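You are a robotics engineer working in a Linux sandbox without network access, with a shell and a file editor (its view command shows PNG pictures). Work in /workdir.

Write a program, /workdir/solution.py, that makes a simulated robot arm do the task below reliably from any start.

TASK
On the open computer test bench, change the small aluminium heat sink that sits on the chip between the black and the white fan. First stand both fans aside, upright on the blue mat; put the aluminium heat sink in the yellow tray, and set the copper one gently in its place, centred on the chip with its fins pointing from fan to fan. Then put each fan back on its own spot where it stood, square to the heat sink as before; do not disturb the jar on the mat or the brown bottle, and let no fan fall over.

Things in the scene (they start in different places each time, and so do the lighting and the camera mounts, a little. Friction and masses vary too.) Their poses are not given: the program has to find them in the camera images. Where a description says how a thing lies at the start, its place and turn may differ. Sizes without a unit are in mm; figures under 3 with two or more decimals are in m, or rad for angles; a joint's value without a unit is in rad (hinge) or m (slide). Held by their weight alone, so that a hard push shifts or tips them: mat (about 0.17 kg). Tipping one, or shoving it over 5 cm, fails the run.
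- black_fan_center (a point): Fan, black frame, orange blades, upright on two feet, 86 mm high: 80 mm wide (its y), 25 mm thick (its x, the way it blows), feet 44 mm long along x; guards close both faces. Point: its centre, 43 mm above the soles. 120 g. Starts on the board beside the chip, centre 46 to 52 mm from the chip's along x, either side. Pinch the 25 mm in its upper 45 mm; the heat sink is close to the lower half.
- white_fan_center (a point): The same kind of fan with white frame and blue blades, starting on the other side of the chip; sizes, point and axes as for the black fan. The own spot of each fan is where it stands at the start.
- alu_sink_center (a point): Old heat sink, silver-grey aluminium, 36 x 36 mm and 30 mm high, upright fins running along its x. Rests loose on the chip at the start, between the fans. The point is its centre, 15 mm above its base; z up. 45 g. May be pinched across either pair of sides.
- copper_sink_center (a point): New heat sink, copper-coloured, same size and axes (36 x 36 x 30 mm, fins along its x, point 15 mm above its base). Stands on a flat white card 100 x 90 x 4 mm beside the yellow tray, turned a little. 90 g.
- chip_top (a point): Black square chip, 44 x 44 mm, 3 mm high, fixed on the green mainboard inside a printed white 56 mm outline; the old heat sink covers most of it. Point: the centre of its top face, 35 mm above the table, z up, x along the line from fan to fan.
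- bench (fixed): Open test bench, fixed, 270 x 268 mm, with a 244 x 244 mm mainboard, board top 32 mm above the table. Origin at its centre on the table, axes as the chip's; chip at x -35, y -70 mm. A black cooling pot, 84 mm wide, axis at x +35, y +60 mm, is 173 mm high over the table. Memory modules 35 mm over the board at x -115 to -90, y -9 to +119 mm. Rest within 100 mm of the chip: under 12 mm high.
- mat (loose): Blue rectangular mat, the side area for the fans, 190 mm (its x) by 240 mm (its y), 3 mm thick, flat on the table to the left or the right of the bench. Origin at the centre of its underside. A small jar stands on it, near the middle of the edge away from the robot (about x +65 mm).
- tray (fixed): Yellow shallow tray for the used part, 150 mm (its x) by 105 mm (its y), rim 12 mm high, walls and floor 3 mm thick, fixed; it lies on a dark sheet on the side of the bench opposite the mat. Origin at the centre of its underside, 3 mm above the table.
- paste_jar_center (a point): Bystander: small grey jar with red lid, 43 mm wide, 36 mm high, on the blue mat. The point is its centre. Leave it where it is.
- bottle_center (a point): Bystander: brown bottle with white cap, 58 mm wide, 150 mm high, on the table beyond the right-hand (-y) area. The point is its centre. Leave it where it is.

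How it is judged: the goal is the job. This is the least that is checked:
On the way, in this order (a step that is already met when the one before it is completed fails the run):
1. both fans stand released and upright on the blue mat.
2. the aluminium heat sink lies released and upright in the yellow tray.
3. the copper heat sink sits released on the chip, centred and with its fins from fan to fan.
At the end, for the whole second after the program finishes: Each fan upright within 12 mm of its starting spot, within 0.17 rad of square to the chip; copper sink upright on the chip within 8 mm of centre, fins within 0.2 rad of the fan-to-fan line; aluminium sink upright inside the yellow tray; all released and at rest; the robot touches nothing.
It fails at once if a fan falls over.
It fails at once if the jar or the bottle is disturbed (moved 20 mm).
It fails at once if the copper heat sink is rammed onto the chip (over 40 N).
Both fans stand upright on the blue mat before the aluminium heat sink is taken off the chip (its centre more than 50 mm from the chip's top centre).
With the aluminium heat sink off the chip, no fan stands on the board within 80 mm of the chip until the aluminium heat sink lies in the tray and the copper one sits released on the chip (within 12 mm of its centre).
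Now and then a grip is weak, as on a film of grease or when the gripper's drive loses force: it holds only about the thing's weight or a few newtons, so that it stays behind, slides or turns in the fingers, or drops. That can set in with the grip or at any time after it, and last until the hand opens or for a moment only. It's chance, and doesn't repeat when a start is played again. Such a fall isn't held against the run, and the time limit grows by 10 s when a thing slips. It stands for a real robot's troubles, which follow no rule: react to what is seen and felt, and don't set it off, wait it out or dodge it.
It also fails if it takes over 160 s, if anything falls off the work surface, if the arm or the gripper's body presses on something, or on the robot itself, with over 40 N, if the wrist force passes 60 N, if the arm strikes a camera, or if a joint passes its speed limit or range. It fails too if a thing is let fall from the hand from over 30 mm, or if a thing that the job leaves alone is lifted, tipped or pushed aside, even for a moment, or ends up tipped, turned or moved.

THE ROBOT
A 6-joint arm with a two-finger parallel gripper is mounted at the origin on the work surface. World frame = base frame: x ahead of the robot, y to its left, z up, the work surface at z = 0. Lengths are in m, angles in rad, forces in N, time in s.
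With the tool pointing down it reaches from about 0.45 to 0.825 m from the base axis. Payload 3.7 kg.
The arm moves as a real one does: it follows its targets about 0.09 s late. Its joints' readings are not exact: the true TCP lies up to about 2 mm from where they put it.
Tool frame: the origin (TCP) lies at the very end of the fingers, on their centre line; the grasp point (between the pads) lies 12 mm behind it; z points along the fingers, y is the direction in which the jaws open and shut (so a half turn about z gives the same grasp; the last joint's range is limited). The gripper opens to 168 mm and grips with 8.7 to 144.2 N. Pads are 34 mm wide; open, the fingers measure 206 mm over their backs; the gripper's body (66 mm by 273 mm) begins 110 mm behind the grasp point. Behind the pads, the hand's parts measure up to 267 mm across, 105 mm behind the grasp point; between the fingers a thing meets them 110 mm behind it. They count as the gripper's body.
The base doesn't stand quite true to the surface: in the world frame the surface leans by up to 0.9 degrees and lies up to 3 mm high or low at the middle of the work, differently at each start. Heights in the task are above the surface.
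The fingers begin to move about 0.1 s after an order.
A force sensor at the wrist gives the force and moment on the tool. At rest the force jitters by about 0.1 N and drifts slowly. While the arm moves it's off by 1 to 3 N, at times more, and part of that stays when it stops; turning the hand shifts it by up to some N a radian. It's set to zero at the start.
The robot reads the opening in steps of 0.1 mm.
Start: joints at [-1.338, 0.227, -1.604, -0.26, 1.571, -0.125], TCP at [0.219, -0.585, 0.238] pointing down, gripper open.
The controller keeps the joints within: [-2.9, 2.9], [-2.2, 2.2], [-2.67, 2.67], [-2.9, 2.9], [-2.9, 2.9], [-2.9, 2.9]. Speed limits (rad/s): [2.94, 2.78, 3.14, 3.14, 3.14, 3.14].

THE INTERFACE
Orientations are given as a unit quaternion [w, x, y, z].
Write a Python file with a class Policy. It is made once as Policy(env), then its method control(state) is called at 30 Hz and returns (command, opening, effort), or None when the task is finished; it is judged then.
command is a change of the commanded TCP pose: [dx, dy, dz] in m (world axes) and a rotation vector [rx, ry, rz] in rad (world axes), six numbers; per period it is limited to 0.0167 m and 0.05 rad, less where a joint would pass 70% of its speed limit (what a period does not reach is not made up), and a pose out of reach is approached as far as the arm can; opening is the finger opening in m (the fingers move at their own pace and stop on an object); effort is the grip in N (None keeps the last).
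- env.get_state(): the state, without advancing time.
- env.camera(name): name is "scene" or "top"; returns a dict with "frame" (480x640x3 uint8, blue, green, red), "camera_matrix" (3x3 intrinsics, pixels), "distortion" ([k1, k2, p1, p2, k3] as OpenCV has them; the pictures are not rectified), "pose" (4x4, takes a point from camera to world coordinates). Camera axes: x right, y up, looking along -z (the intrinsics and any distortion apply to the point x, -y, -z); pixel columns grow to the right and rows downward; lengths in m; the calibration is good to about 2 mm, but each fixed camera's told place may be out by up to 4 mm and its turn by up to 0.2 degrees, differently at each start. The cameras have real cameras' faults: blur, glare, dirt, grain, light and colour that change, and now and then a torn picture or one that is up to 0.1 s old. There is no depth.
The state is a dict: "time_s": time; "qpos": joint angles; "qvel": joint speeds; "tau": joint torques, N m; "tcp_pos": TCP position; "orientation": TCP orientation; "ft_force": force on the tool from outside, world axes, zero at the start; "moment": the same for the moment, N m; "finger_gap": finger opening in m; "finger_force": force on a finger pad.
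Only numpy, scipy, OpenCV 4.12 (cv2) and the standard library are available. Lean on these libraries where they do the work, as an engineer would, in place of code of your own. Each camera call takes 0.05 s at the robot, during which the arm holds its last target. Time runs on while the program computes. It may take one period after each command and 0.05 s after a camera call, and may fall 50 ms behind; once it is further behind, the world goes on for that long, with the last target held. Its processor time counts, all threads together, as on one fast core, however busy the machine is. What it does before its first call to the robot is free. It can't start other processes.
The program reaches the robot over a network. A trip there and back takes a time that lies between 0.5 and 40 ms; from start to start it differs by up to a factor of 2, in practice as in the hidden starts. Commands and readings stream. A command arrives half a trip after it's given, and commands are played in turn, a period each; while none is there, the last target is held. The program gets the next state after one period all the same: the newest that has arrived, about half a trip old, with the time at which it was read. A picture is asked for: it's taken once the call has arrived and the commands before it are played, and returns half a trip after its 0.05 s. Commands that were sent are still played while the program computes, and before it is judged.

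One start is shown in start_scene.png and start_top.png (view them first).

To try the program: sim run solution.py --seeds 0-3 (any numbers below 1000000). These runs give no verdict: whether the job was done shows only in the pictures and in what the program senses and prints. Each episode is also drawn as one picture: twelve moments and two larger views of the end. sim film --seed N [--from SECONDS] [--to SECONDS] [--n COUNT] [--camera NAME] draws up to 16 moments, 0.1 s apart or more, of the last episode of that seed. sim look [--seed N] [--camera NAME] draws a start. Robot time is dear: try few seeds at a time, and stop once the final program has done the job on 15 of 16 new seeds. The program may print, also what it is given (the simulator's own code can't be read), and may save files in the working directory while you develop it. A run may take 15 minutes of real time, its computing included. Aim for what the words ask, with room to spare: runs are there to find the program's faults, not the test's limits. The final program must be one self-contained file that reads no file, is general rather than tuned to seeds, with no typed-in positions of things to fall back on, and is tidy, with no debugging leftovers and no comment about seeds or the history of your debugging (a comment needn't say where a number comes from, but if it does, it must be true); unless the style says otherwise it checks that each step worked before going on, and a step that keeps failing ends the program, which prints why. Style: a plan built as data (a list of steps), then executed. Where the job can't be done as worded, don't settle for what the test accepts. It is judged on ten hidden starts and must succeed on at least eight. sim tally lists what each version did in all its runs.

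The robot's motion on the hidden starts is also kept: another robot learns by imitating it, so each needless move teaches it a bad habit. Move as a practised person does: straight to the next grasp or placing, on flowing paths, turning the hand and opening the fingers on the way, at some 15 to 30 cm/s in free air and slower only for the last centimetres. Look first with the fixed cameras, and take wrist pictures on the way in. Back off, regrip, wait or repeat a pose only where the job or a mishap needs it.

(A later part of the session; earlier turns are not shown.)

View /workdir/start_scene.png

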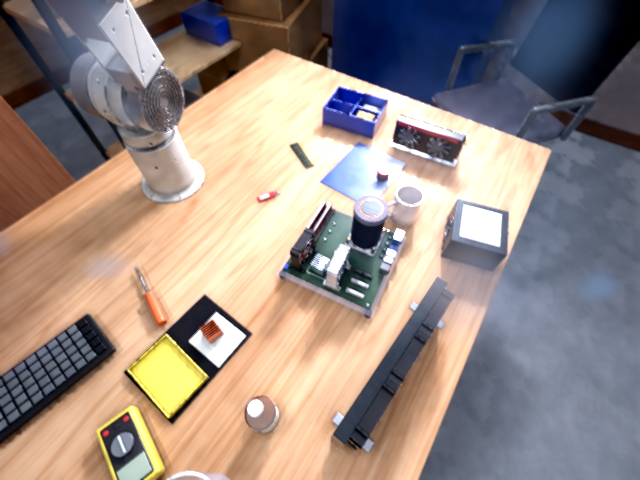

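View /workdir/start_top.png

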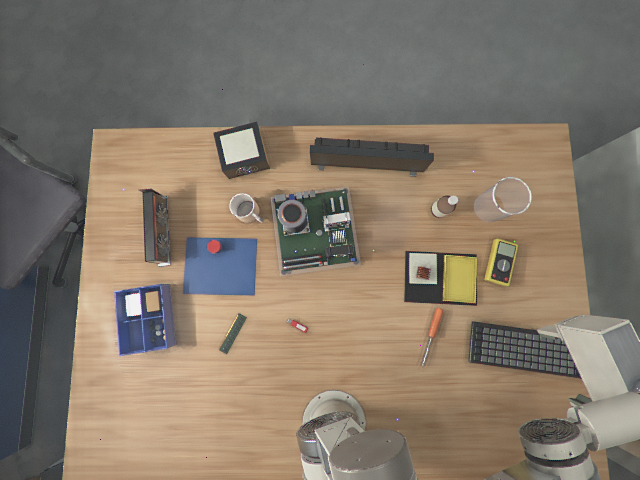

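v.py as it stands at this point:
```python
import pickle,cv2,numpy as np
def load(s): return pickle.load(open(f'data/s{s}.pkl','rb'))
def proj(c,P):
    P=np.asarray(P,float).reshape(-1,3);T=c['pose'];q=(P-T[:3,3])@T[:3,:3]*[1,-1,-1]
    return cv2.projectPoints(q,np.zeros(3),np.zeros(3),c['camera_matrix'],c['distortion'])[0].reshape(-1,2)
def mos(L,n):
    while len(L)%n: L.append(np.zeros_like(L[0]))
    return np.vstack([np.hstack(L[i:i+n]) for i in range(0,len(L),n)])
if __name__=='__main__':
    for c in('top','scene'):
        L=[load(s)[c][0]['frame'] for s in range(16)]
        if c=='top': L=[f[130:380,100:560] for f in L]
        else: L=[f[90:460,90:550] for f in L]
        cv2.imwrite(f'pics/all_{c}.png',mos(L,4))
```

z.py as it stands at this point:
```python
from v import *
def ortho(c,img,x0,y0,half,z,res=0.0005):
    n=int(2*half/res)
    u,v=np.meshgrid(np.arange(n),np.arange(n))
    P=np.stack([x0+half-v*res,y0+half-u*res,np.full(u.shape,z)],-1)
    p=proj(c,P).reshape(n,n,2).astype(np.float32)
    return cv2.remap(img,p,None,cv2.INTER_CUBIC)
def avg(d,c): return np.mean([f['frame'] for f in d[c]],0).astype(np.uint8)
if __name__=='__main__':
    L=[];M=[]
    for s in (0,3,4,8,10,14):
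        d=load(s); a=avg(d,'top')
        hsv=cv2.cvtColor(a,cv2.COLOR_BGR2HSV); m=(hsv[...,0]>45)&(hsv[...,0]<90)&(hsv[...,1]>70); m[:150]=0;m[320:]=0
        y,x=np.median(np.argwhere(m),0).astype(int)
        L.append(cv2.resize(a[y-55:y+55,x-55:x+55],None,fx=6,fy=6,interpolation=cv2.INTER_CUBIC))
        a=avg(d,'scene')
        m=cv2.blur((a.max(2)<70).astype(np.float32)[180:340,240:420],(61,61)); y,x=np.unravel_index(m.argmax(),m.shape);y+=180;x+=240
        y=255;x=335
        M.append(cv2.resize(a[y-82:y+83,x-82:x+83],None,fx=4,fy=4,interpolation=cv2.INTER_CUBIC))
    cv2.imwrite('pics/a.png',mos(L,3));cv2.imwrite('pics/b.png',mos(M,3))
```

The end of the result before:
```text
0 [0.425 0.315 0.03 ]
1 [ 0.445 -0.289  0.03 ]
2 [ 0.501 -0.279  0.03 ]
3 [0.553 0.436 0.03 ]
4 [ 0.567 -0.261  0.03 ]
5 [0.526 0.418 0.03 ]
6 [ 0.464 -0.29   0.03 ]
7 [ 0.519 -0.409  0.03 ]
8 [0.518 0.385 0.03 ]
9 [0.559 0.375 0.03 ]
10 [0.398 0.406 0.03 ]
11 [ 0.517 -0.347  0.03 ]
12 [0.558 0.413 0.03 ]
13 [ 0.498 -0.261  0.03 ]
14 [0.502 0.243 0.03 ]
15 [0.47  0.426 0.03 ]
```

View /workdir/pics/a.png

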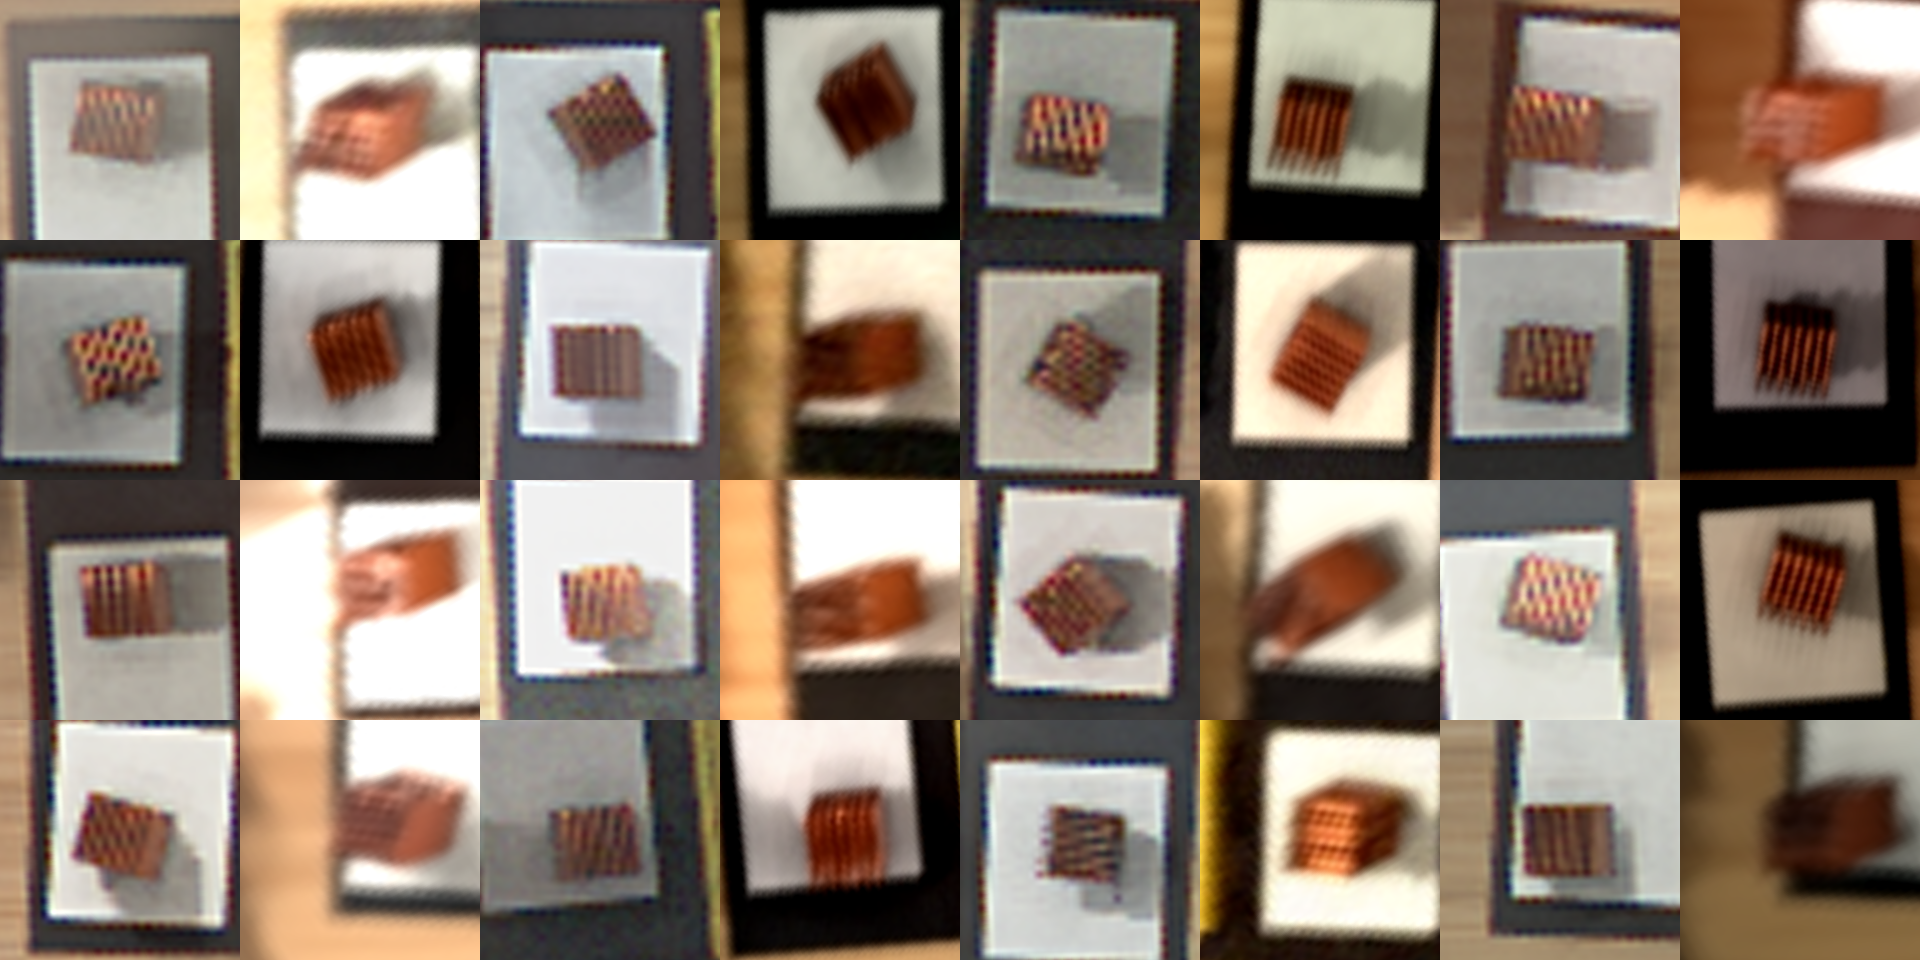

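```bash
cd /workdir; cat > z3.py <<'E'
from z import *
PP=[[0.425,0.315],[0.445,-0.289],[0.501,-0.279],[0.553,0.436],[0.567,-0.261],[0.526,0.418],[0.464,-0.29],[0.519,-0.409],[0.518,0.385],[0.559,0.375],[0.398,0.406],[0.517,-0.347],[0.558,0.413],[0.498,-0.261],[0.502,0.243],[0.47,0.426]]
L=[]
for s in range(16):
    d=load(s)
    for c in('top','scene'):
        u,v=proj(d[c][0],PP[s]+[0.025])[0].round().astype(int)
        L.append(cv2.resize(avg(d,c)[v-15:v+15,u-15:u+15],None,fx=8,fy=8,interpolation=cv2.INTER_NEAREST))
cv2.imwrite('pics/a.png',mos(L,8))
E
python3 z3.py
```

View /workdir/pics/a.png

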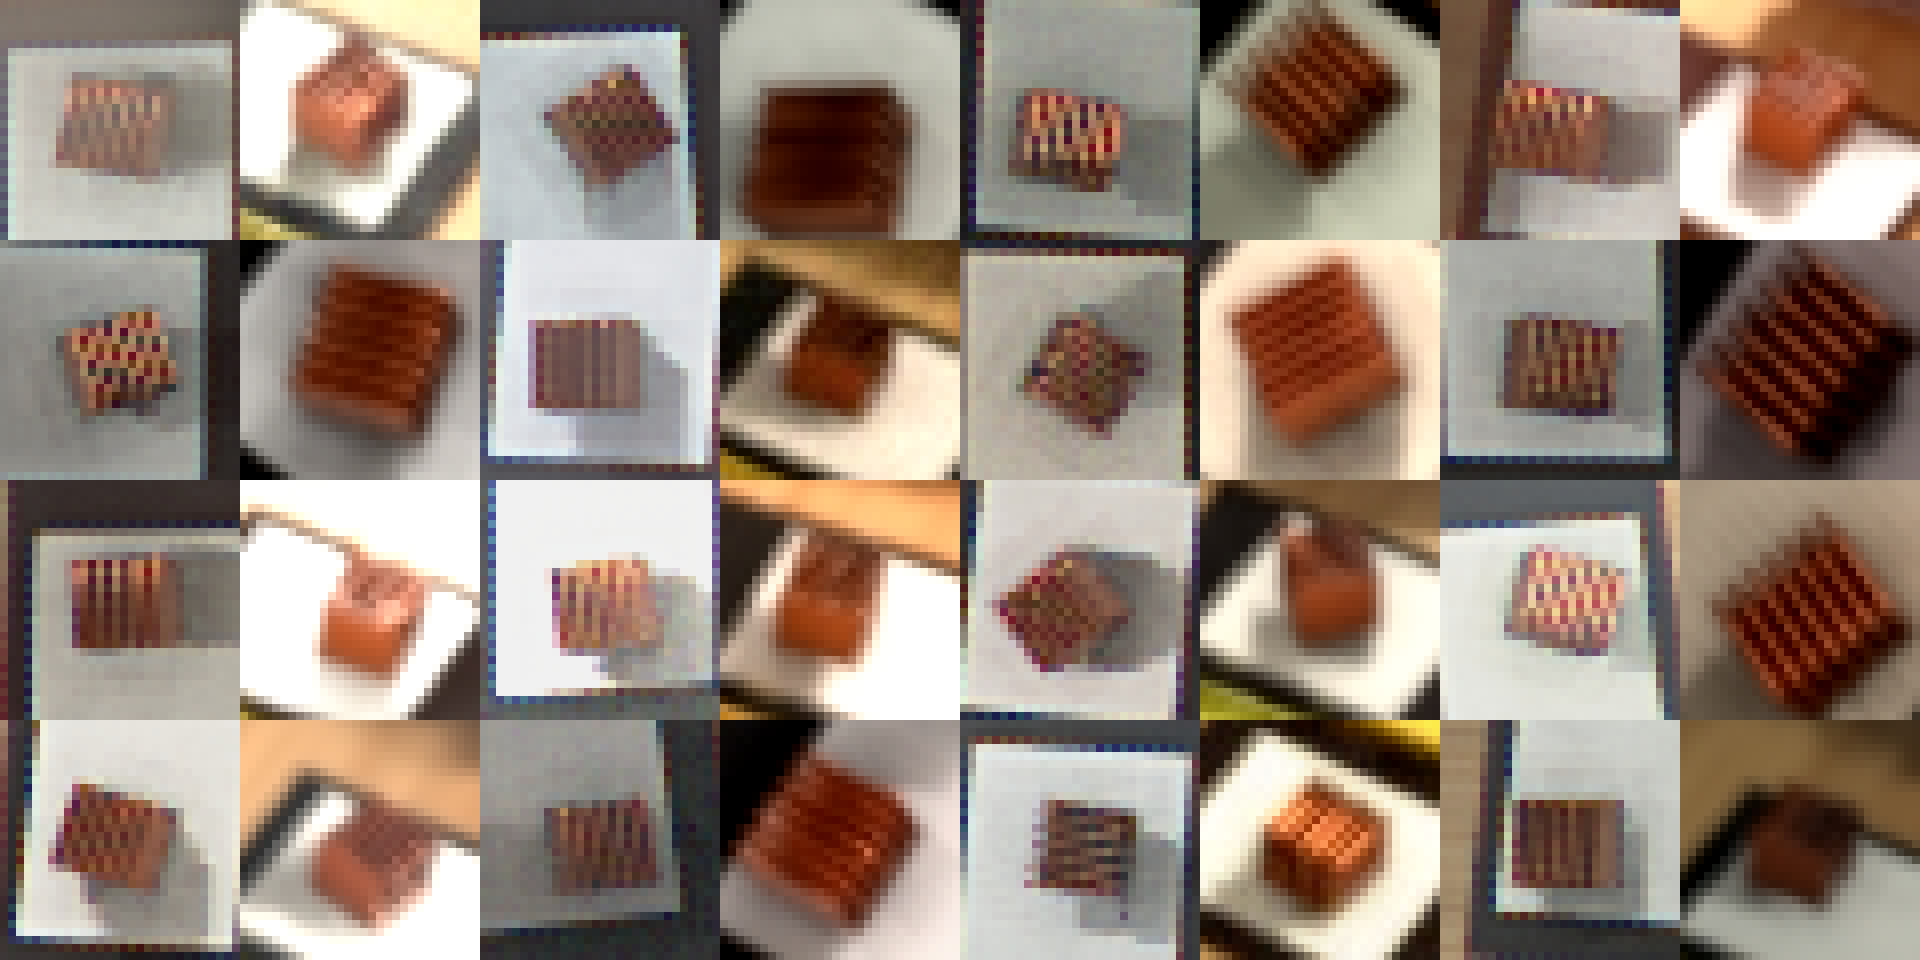

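```bash
cd /workdir; cat > p0.py <<'E'
from z import *
from scipy.optimize import minimize
from scipy.ndimage import map_coordinates
class View:
    def __init__(s,shots):
        s.c=shots[0]; s.img=np.median([f['frame'] for f in shots],0).astype(np.float32)
    def px(s,P):
        T=s.c['pose'];q=(P-T[:3,3])@T[:3,:3];x=-q[...,0]/q[...,2];y=q[...,1]/q[...,2]
        k1,k2,p1,p2,k3=s.c['distortion'];r=x*x+y*y;g=1+r*(k1+r*(k2+r*k3));K=s.c['camera_matrix']
        return np.stack([K[0,0]*(x*g+2*p1*x*y+p2*(r+2*x*x))+K[0,2],K[1,1]*(y*g+2*p2*x*y+p1*(r+2*y*y))+K[1,2]],-1)
    def at(s,P,img=None):
        img=s.img if img is None else img
        p=s.px(P).reshape(-1,2)
        return np.stack([map_coordinates(img[...,k],[p[:,1],p[:,0]],order=1,mode='nearest') for k in range(3)],-1).reshape(P.shape)
def place(pose,P):
    c,s=np.cos(pose[2]),np.sin(pose[2]);P=np.asarray(P,float)
    return np.stack([pose[0]+c*P[...,0]-s*P[...,1],pose[1]+s*P[...,0]+c*P[...,1],P[...,2]],-1)
def grid(x0,x1,y0,y1,z,res):
    X,Y=np.meshgrid(np.arange(x0,x1,res),np.arange(y0,y1,res),indexing='ij');return np.stack([X,Y,0*X+z],-1)
def green(c): return (c[...,1]-np.maximum(c[...,0],c[...,2]))/(c.sum(-1)+60)
def coarse(F,size,res,yaws):
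    best=(-1e9,)
    n=int(np.hypot(*size)/res/2)+6;X,Y=np.mgrid[-n:n+1,-n:n+1]*res
    for a in yaws:
        u=X*np.cos(a)+Y*np.sin(a);v=-X*np.sin(a)+Y*np.cos(a);d=np.maximum(abs(u)-size[0]/2,abs(v)-size[1]/2)
        i=(d<0)*1.;o=((d>0)&(d<0.015))*1.
        r=cv2.filter2D(F,-1,(i/i.sum()-o/o.sum()).astype(np.float32));k=np.unravel_index(r.argmax(),r.shape)
        if r[k]>best[0]:best=(r[k],k,a)
    return best
def edges(size,z,w=0.003,n=24,c=(0,0)):
    t=np.linspace(-.45,.45,n);o=[]
    for ax in(0,1):
        for sg in(-1,1):
            P=np.zeros((2,n,3));P[...,2]=z;P[...,1-ax]=t*size[1-ax];P[0,:,ax]=sg*(size[ax]/2-w);P[1,:,ax]=sg*(size[ax]/2+w);P[...,:2]+=c;o.append(P)
    return np.array(o)
def bench(v):
    G=grid(.3,.95,-.35,.35,.032,.004);F=np.clip(green(v.at(G)),-0.03,0.03).astype(np.float32)
    sc,k,a=coarse(F,(.244,.244),.004,np.arange(-.4,.41,.05));p=np.r_[G[k][:2],a]
    for w in(.005,.002):
        E=edges((.244,.244),.032,w,48)
        def f(q):
            c=v.at(place(q*[.001,.001,.01],E));return -(c[:,1,:,2]-c[:,0,:,2]).clip(-10,40).mean()
        q=p/[.001,.001,.01];p=minimize(f,q,method='Nelder-Mead',options=dict(initial_simplex=q+np.vstack([np.zeros(3),2*np.eye(3)]),xatol=.05,fatol=1)).x*[.001,.001,.01]
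    return p,sc
if __name__=='__main__':
    A=[];B=[];C=[];S=[]
    for s in range(16):
        d=load(s);v=View(d['top']);p,sc=bench(v);print(s,p.round(4),sc)
        A.append(v.at(place(p,grid(-.15,.15,-.15,.15,.032,.0003)))[::-1,::-1])
        B.append(v.at(place(p,grid(-.125,.055,-.13,-.01,.118,.0005)))[::-1,::-1])
        S.append(View(d['scene']).at(place(p,grid(-.125,.055,-.13,-.01,.118,.0005)))[::-1,::-1])
    a=np.median(A,0).astype(np.uint8).copy()
    for t in range(0,1000,100): cv2.line(a,(t,0),(t,10),(0,0,255));cv2.line(a,(0,t),(10,t),(0,0,255))
    cv2.imwrite('pics/a.png',a)
    for b in B+S:
        for x in(-.035-.049,-.035+.049):
            for dx in(-.0125,.0125):
                for dy in(-.04,.04): 
                    r=int((.055-x-dx)/.0005);c=int((-.01+.07-dy)/.0005);b[r-2:r+2,c-2:c+2]=(0,255,255)
    cv2.imwrite('pics/b.png',mos([b for b in B+S],8))
E
python3 p0.py
```

View /workdir/pics/a.png

View /workdir/pics/b.png

```text
0 [ 0.6313 -0.0397 -0.1534] 0.031166248
1 [ 0.6116 -0.0677 -0.027 ] 0.024759658
2 [ 0.587   0.0202 -0.125 ] 0.032857947
3 [0.5818 0.0838 0.0198] 0.019091118
4 [ 0.5362  0.0013 -0.1316] 0.031190904
5 [ 0.5422  0.0781 -0.0777] 0.015343094
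6 [ 0.648   0.0538 -0.0411] 0.029700281
7 [ 0.5884 -0.0869 -0.1189] 0.03330082
8 [ 0.5835  0.0053 -0.0866] 0.033014055
9 [ 0.632  -0.0122  0.0889] 0.029117212
10 [ 0.6446  0.0313 -0.1151] 0.031208882
11 [ 0.5625  0.0185 -0.1417] 0.026372354
12 [ 0.6581  0.0665 -0.0966] 0.026638247
13 [ 0.5187 -0.044  -0.0727] 0.027519753
14 [0.6546 0.0147 0.1019] 0.025214223
15 [ 0.5544  0.0028 -0.1428] 0.027856518
[ WARN:0@6.078] global loadsave.cpp:1063 imwrite_ Unsupported depth image for selected encoder is fallbacked to CV_8U.
```

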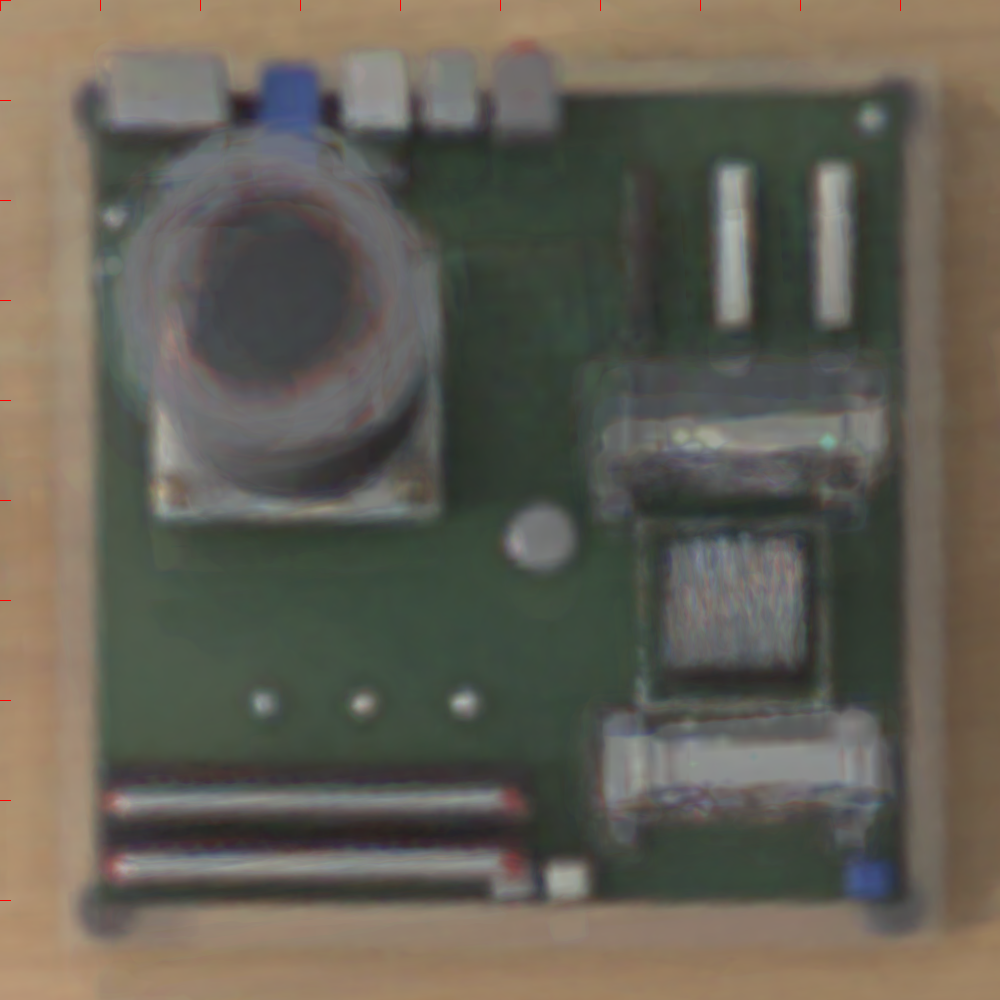

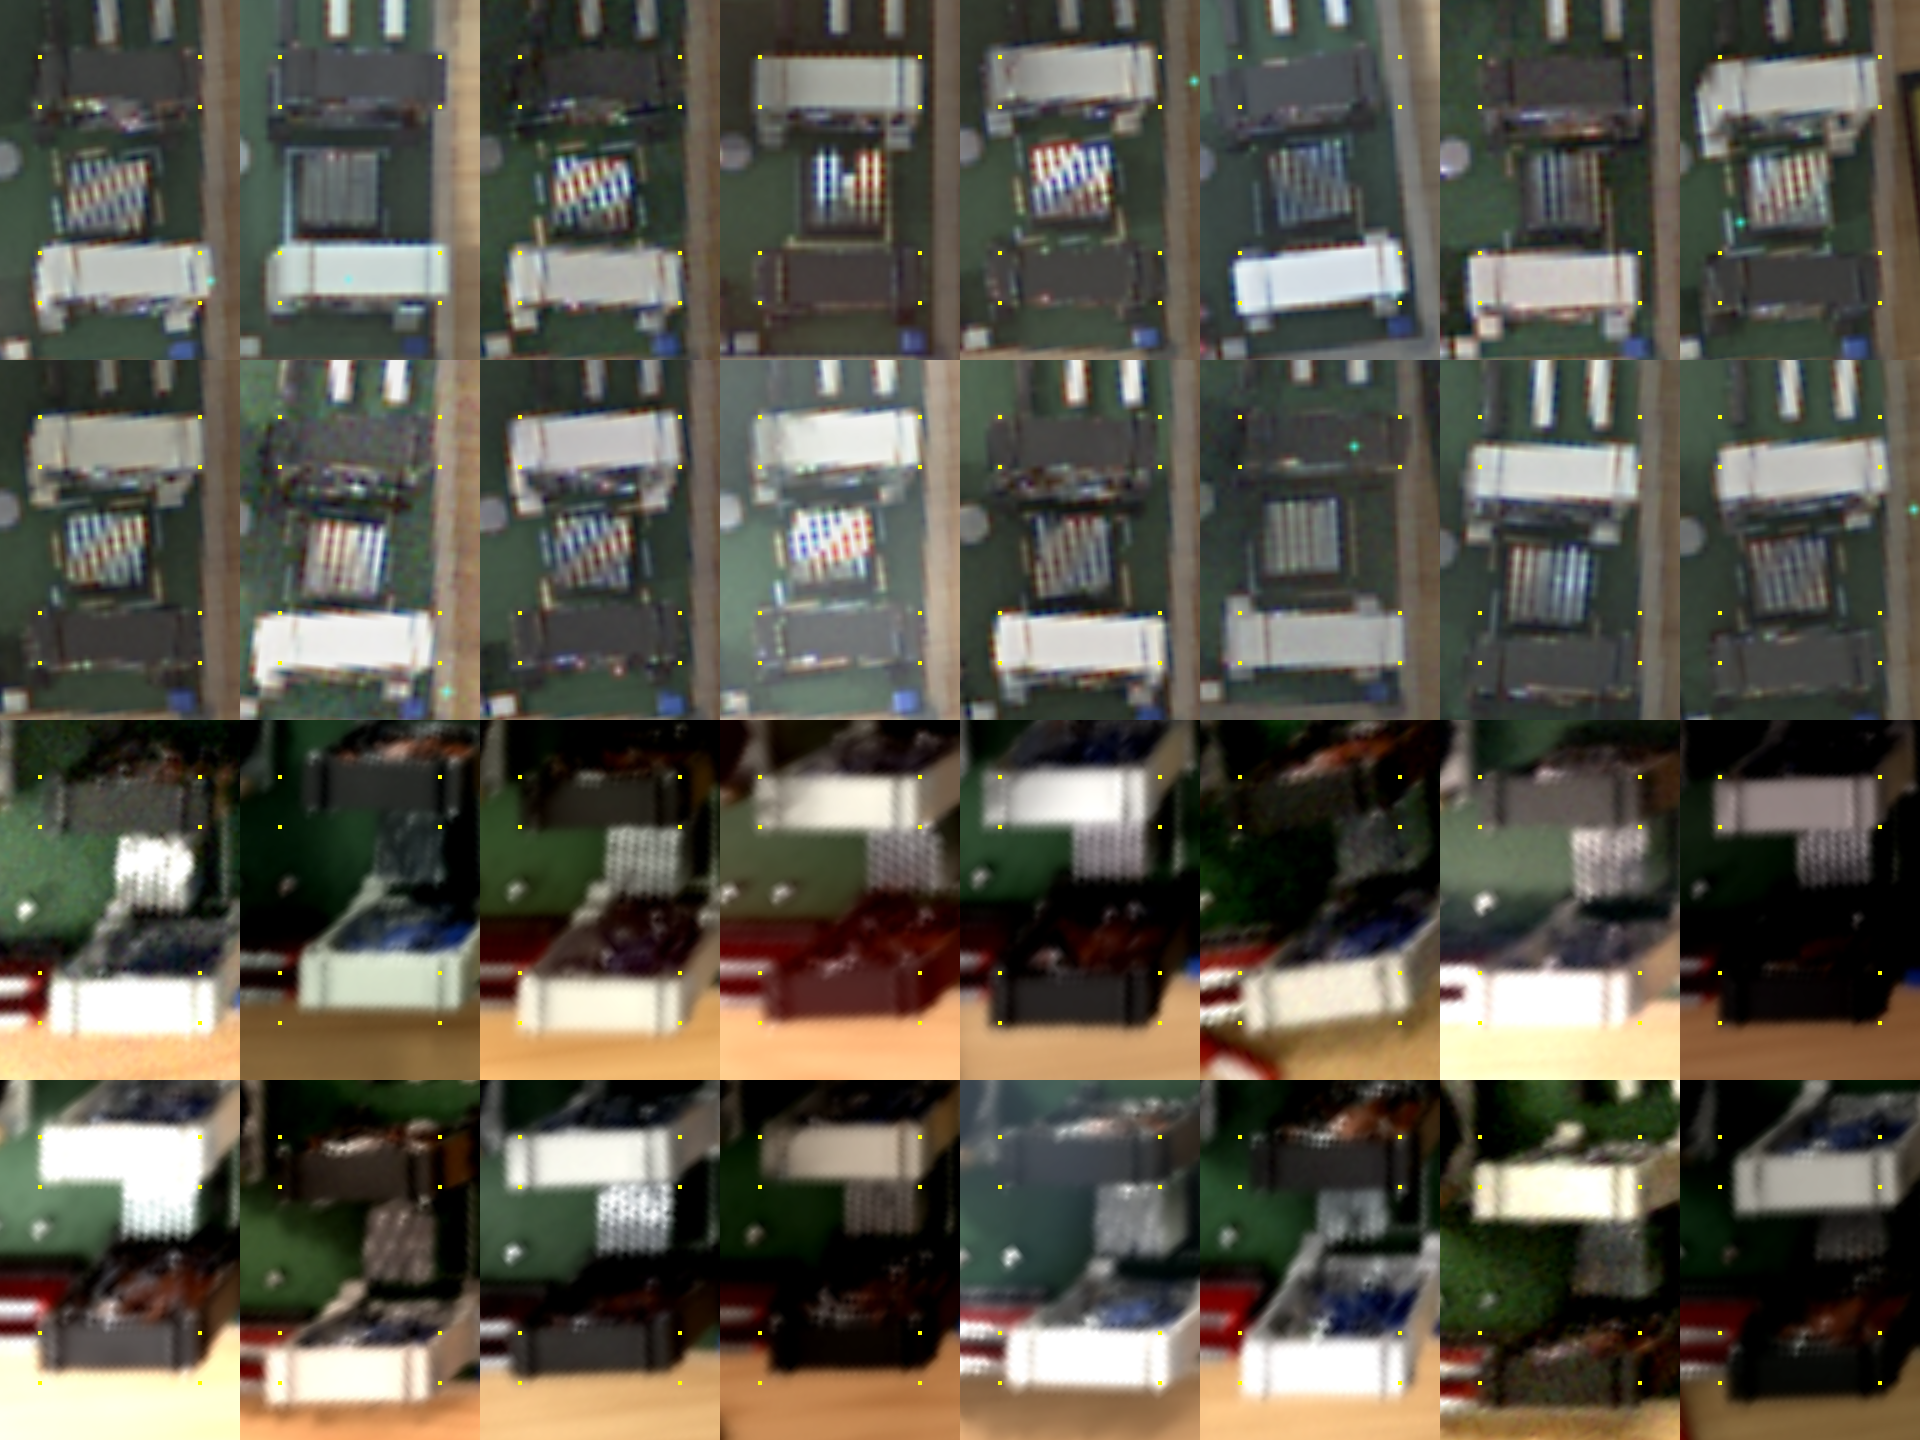

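```bash
cd /workdir; cat > vis.py <<'E'
import cv2
import numpy as np
from scipy.optimize import minimize
from scipy.spatial.transform import Rotation

cv2.setNumThreads(1)

BOARD_Z, CHIP_Z, MAT_Z, TRAY_Z, CARD_Z = 0.032, 0.035, 0.003, 0.006, 0.007
CHIP_ON_BENCH = (-0.035, -0.070)
FAN_SIZE = (0.025, 0.080, 0.086)
SINK_SIZE = (0.036, 0.036, 0.030)
FIN_PITCH = 0.0057


def wrap(angle, period=np.pi):
    return (angle + period / 2) % period - period / 2


def to_world(pose, points):
    """Take points (..., 2 or 3) from the frame of a planar pose (x, y, yaw) to the world."""
    out = np.array(points, float)
    c, s = np.cos(pose[2]), np.sin(pose[2])
    out[..., :2] = out[..., :2] @ np.array([[c, s], [-s, c]]) + pose[:2]
    return out


def to_local(pose, points):
    out = np.array(points, float)
    c, s = np.cos(pose[2]), np.sin(pose[2])
    out[..., :2] = (out[..., :2] - pose[:2]) @ np.array([[c, -s], [s, c]])
    return out


def plane_grid(centre, half, z, step):
    xs, ys = (c + np.arange(-h, h + step / 2, step) for c, h in zip(centre, half))
    x, y = np.meshgrid(xs, ys, indexing="ij")
    return np.stack([x, y, np.full_like(x, z)], -1)


class Picture:
    """Median of a few frames of one camera, addressed by world points."""

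    def __init__(self, shots):
        self.image = np.median([s["frame"] for s in shots], axis=0).astype(np.float32)
        self.matrix, self.distortion = shots[0]["camera_matrix"], shots[0]["distortion"]
        self.origin = shots[0]["pose"][:3, 3].copy()
        self.axes = shots[0]["pose"][:3, :3] * [1, -1, -1]

    def pixels(self, points):
        q = (points - self.origin) @ self.axes
        x, y = q[..., 0] / q[..., 2], q[..., 1] / q[..., 2]
        k1, k2, p1, p2, k3 = self.distortion
        r = x * x + y * y
        g = 1 + r * (k1 + r * (k2 + r * k3))
        u = x * g + 2 * p1 * x * y + p2 * (r + 2 * x * x)
        v = y * g + 2 * p2 * x * y + p1 * (r + 2 * y * y)
        return np.stack([u, v], -1) * self.matrix.diagonal()[:2] + self.matrix[:2, 2]

    def on_plane(self, pixels, z):
        q = cv2.undistortPoints(np.float64(pixels).reshape(-1, 1, 2), self.matrix, self.distortion)
        rays = np.c_[q[:, 0], np.ones(len(q))] @ self.axes.T
        return self.origin + rays * (z - self.origin[2]) / rays[:, 2:]

    def colours(self, points):
        where = self.pixels(points).astype(np.float32).reshape(-1, points.shape[-2], 2)
        return cv2.remap(self.image, where, None, cv2.INTER_LINEAR, borderMode=cv2.BORDER_REPLICATE).reshape(points.shape)


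def brightness(c): return c.mean(-1)
def greenness(c): return np.clip((c[..., 1] - (c[..., 0] + c[..., 2]) / 2) / (c.sum(-1) + 60), -0.05, 0.05)
def blueness(c): return (c[..., 0] - c[..., 2]) / (c.sum(-1) + 60)
def yellowness(c): return (2 * c[..., 1] - c[..., 0] - c[..., 2]) / (c.sum(-1) + 60)
def redness(c): return (c[..., 2] - c[..., 1]) / (c.sum(-1) + 60)


def rim(size, z, centre=(0, 0), width=0.002, count=16):
    """Point pairs just inside and outside a level rectangle: (side, in/out, count, xyz)."""
    points = np.full((4, 2, count, 3), z)
    for side, (axis, sign) in enumerate([(0, -1), (0, 1), (1, -1), (1, 1)]):
        points[side, :, :, 1 - axis] = np.linspace(-0.45, 0.45, count) * size[1 - axis]
        points[side, :, :, axis] = sign * (size[axis] / 2 + np.array([[-width], [width]]))
    points[..., :2] += centre
    return points


def climb(score, pose, step=0.002, turn=0.03):
    """Pose near the given one at which the score peaks."""
    scale = np.array([step, step, turn])
    found = minimize(lambda d: -score(pose + d * scale), np.zeros(3), method="Nelder-Mead",
                     options=dict(initial_simplex=np.vstack([np.zeros(3), np.eye(3)]), xatol=0.05, fatol=np.inf, maxfev=150))
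    return pose + found.x * scale


def scan(grid, feature, size, yaws, margin=0.012):
    """Pose of the rectangle whose feature stands out most against its surroundings."""
    step = grid[1, 0, 0] - grid[0, 0, 0]
    reach = np.ceil((np.hypot(*size[:2]) / 2 + margin) / step) * step
    cells = plane_grid((0, 0), (reach, reach), 0, step)[..., :2]
    best = (-np.inf, None)
    for yaw in yaws:
        beyond = (np.abs(to_local((0, 0, yaw), cells)) - np.array(size[:2]) / 2).max(-1)
        inside, around = beyond < 0, (beyond >= 0) & (beyond < margin)
        response = cv2.filter2D(np.float32(feature), -1, np.float32(inside / inside.sum() - around / around.sum()))
        peak = np.unravel_index(response.argmax(), response.shape)
        if response[peak] > best[0]:
            best = (response[peak], np.r_[grid[peak][:2], yaw])
    return best[1], best[0]


def steps_across(picture, pose, points):
    c = picture.colours(to_world(pose, points))
    return c[:, 0] - c[:, 1]


def fit_outline(picture, pose, size, z, feature, widths=(0.005, 0.002)):
    for width in widths:
        points = rim(size, z, width=width, count=24)
        def score(p):
            f = feature(picture.colours(to_world(p, points)))
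            return (f[:, 0] - f[:, 1]).mean()
        pose = climb(score, pose, width, width / max(size[:2]) * 2)
    return pose


WORK_CENTRE, WORK_HALF = (0.58, 0.0), (0.32, 0.64)
LANDMARKS = [  # bright parts of the board: size, height, centre
    ((0.048, 0.009), 0.042, (0.0745, -0.070)), ((0.048, 0.009), 0.042, (0.0745, -0.100)),
    ((0.005, 0.120), 0.067, (-0.092, 0.055)), ((0.005, 0.120), 0.067, (-0.112, 0.055)),
    ((0.018, 0.018), 0.036, (-0.012, -0.012))]


def fit_bench(picture, pose, widths=(0.004, 0.002), turn=0.02):
    for width in widths:
        points = np.concatenate([rim(*mark, width=width) for mark in LANDMARKS] + [rim((0.244, 0.244), BOARD_Z, width=width)[:, ::-1]])
        def score(p):
            return np.tanh(steps_across(picture, p, points).mean(-1) / 80).mean()
        pose = climb(score, pose, width, turn)
    return pose, score(pose)


def find_bench(picture):
    grid = plane_grid(WORK_CENTRE, WORK_HALF, BOARD_Z, 0.005)
    c = picture.colours(grid)
    feature = np.clip((c[..., 1] - c[..., 2]) / (c.sum(-1) + 60), -0.03, 0.03) - np.clip(blueness(c) - 0.04, 0, 0.06)
    pose, _ = scan(grid, feature, (0.244, 0.244), np.arange(-0.4, 0.41, 0.08), 0.02)
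    return max((fit_bench(picture, pose + [dx, 0, turn]) for dx in (-0.01, 0, 0.01) for turn in (-0.06, 0.06)), key=lambda f: f[1])


def find_mat(picture):
    grid = plane_grid(WORK_CENTRE, WORK_HALF, MAT_Z, 0.006)
    feature = np.clip(blueness(picture.colours(grid)), -0.05, 0.08)
    pose, sc = scan(grid, feature, (0.19, 0.24), np.arange(-0.3, 0.31, 0.1))
    return fit_outline(picture, pose, (0.19, 0.24), MAT_Z, blueness), sc


def find_tray(picture):
    grid = plane_grid(WORK_CENTRE, WORK_HALF, 0.015, 0.005)
    pose, sc = scan(grid, yellowness(picture.colours(grid)), (0.15, 0.105), np.arange(-0.3, 0.31, 0.1))
    return fit_outline(picture, pose, (0.15, 0.105), 0.015, yellowness), sc


def find_card(picture, tray):
    grid = plane_grid(tray[:2], (0.12, 0.22), CARD_Z, 0.004)
    pose, sc = scan(grid, picture.colours(grid)[..., 0], (0.10, 0.09), tray[2] + np.arange(-0.2, 0.21, 0.1))
    return pose, sc


def fin_strength(picture, pose, top, yaws, pitch=FIN_PITCH):
    """How strongly the raw pixels of a sink's top repeat at the fin pitch, for each fin direction."""
    middle = picture.pixels(np.r_[pose[:2], top]).round().astype(int)
    pixels = (np.mgrid[-12:13, -12:13].reshape(2, -1).T + middle).clip(0, [639, 479])
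    offsets = picture.on_plane(pixels, top)[:, :2] - pose[:2]
    weight = np.clip((0.019 - np.linalg.norm(offsets, axis=1)) / 0.006, 0, 1)
    value = brightness(picture.image[pixels[:, 1], pixels[:, 0]])
    value = (value - np.average(value, weights=weight)) * weight / weight.sum()
    across = offsets @ np.array([-np.sin(yaws), np.cos(yaws)])
    return np.abs(value @ np.exp(2j * np.pi * across / pitch))
E
cat > t1.py <<'E'
from v import *
from vis import *
import time
A=[];L=[]
for s in range(16):
    d=load(s);t=time.process_time();v=Picture(d['top']);w=Picture(d['scene']);p,sc=find_bench(v)
    q,sq=max((fit_bench(w,p+[dx,dy,0]) for dx in(-.005,.005) for dy in(-.005,.005)),key=lambda f:f[1])
    m,sm=find_mat(v);tr,st=find_tray(v);c,scc=find_card(v,tr)
    print(s,p.round(4),round(sc,2),((q-p)*1000).round(1),round(sq,2),'mat',m.round(3),round(sm,3),'tray',tr.round(3),round(st,2),'card',to_local(tr,c[:2]).round(3),int(scc),round(time.process_time()-t,2))
    A.append(v.colours(to_world(p,plane_grid((0,0),(.15,.15),.032,.0003)))[::-1,::-1])
    im=v.image.astype(np.uint8).copy()
    for po,sz,z in((p,(.244,.244),.032),(m,(.19,.24),.003),(tr,(.15,.105),.015),(c,(.1,.09),.007)):
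        P=np.array([[-1,-1,1],[-1,1,1],[1,1,1],[1,-1,1]])*[sz[0]/2,sz[1]/2,z]
        cv2.polylines(im,[(v.pixels(to_world(po,P))*16).astype(np.int32)],True,(255,0,255),1,cv2.LINE_AA,4)
    L.append(im[130:380,100:560])
cv2.imwrite('pics/a.png',np.median(A,0).astype(np.uint8));cv2.imwrite('pics/b.png',mos(L,4))
E
python3 t1.py
```

View /workdir/pics/a.png

View /workdir/pics/b.png

```text
0 [ 0.6312 -0.0404 -0.1407] 0.48 [-7.8  0.6 -4.9] 0.5 mat [ 0.535 -0.349  0.017] 0.103 tray [0.397 0.199 0.008] 0.15 card [0.009 0.124] 76 0.28
1 [ 0.6123 -0.0683 -0.0216] 0.62 [  4.3  -6.5 -17. ] 0.44 mat [ 0.547  0.253 -0.08 ] 0.117 tray [ 0.429 -0.407  0.037] 0.15 card [0.009 0.124] 98 0.27
2 [ 0.5869  0.0199 -0.1147] 0.51 [-5.5 -0.7  5.6] 0.35 mat [ 0.541  0.352 -0.027] 0.105 tray [ 0.473 -0.406 -0.049] 0.1 card [0.026 0.121] 75 0.26
3 [0.5822 0.0826 0.0349] 0.54 [  0.7   2.8 -17.2] 0.47 mat [ 0.548 -0.23   0.06 ] 0.113 tray [ 0.522  0.305 -0.061] 0.16 card [0.025 0.122] 85 0.28
4 [ 0.5362  0.001  -0.1217] 0.57 [-2.5  3.2  4.3] 0.42 mat [ 0.438  0.324 -0.004] 0.103 tray [ 0.556 -0.375  0.001] 0.11 card [0.012 0.12 ] 77 0.26
5 [0.5331 0.0885 0.0706] 0.57 [  1.2   0.5 -16.8] 0.44 mat [ 0.468 -0.235 -0.029] 0.1 tray [ 0.524  0.3   -0.09 ] 0.13 card [0.005 0.121] 82 0.29
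6 [ 0.6474  0.0525 -0.0287] 0.58 [ 2.   4.1 -5.4] 0.45 mat [0.571 0.375 0.039] 0.109 tray [ 0.488 -0.169 -0.046] 0.1 card [-0.026 -0.121] 77 0.3
7 [ 0.5884 -0.0874 -0.1055] 0.52 [-0.1  1.4 -0.6] 0.35 mat [0.553 0.239 0.062] 0.111 tray [ 0.526 -0.287  0.025] 0.12 card [ 0.005 -0.12 ] 86 0.25
8 [ 0.5835  0.0042 -0.0788] 0.53 [  4.3  -0.1 -11.1] 0.49 mat [ 0.516 -0.328  0.026] 0.112 tray [0.515 0.264 0.033] 0.16 card [-0.012  0.12 ] 81 0.25
9 [ 0.6321 -0.0119  0.089 ] 0.66 [-6.3  0.4 -3.5] 0.5 mat [ 0.546 -0.318  0.065] 0.112 tray [0.561 0.258 0.064] 0.11 card [0.024 0.123] 84 0.26
10 [ 0.6451  0.0306 -0.1026] 0.52 [1.3 3.7 4.7] 0.48 mat [ 0.556 -0.281  0.003] 0.107 tray [ 0.393  0.291 -0.002] 0.15 card [0.008 0.124] 84 0.27
11 [ 0.5623  0.0189 -0.1323] 0.6 [  4.4  -1.2 -19.2] 0.35 mat [ 0.512  0.337 -0.026] 0.101 tray [ 0.522 -0.218  0.025] 0.11 card [-0.023 -0.123] 94 0.24
12 [ 0.6582  0.066  -0.0915] 0.65 [ 1.9 -3.5  4.5] 0.43 mat [ 0.613 -0.268 -0.069] 0.115 tray [0.582 0.292 0.009] 0.16 card [-0.011  0.12 ] 105 0.26
13 [ 0.5188 -0.044  -0.0701] 0.54 [ -2.9   0.1 -15.8] 0.45 mat [0.441 0.258 0.035] 0.104 tray [ 0.518 -0.371  0.086] 0.1 card [0.011 0.124] 67 0.29
14 [0.6403 0.0129 0.1185] 0.59 [ 1.4 -0.8 -1.3] 0.52 mat [ 0.562 -0.304  0.026] 0.102 tray [ 0.519  0.373 -0.013] 0.09 card [-0.026 -0.12 ] 106 0.26
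15 [ 0.5403  0.004  -0.132 ] 0.58 [  4.1  -3.3 -20.7] 0.38 mat [ 0.47  -0.329  0.04 ] 0.11 tray [ 0.504  0.289 -0.074] 0.14 card [-0.021  0.123] 90 0.27
```

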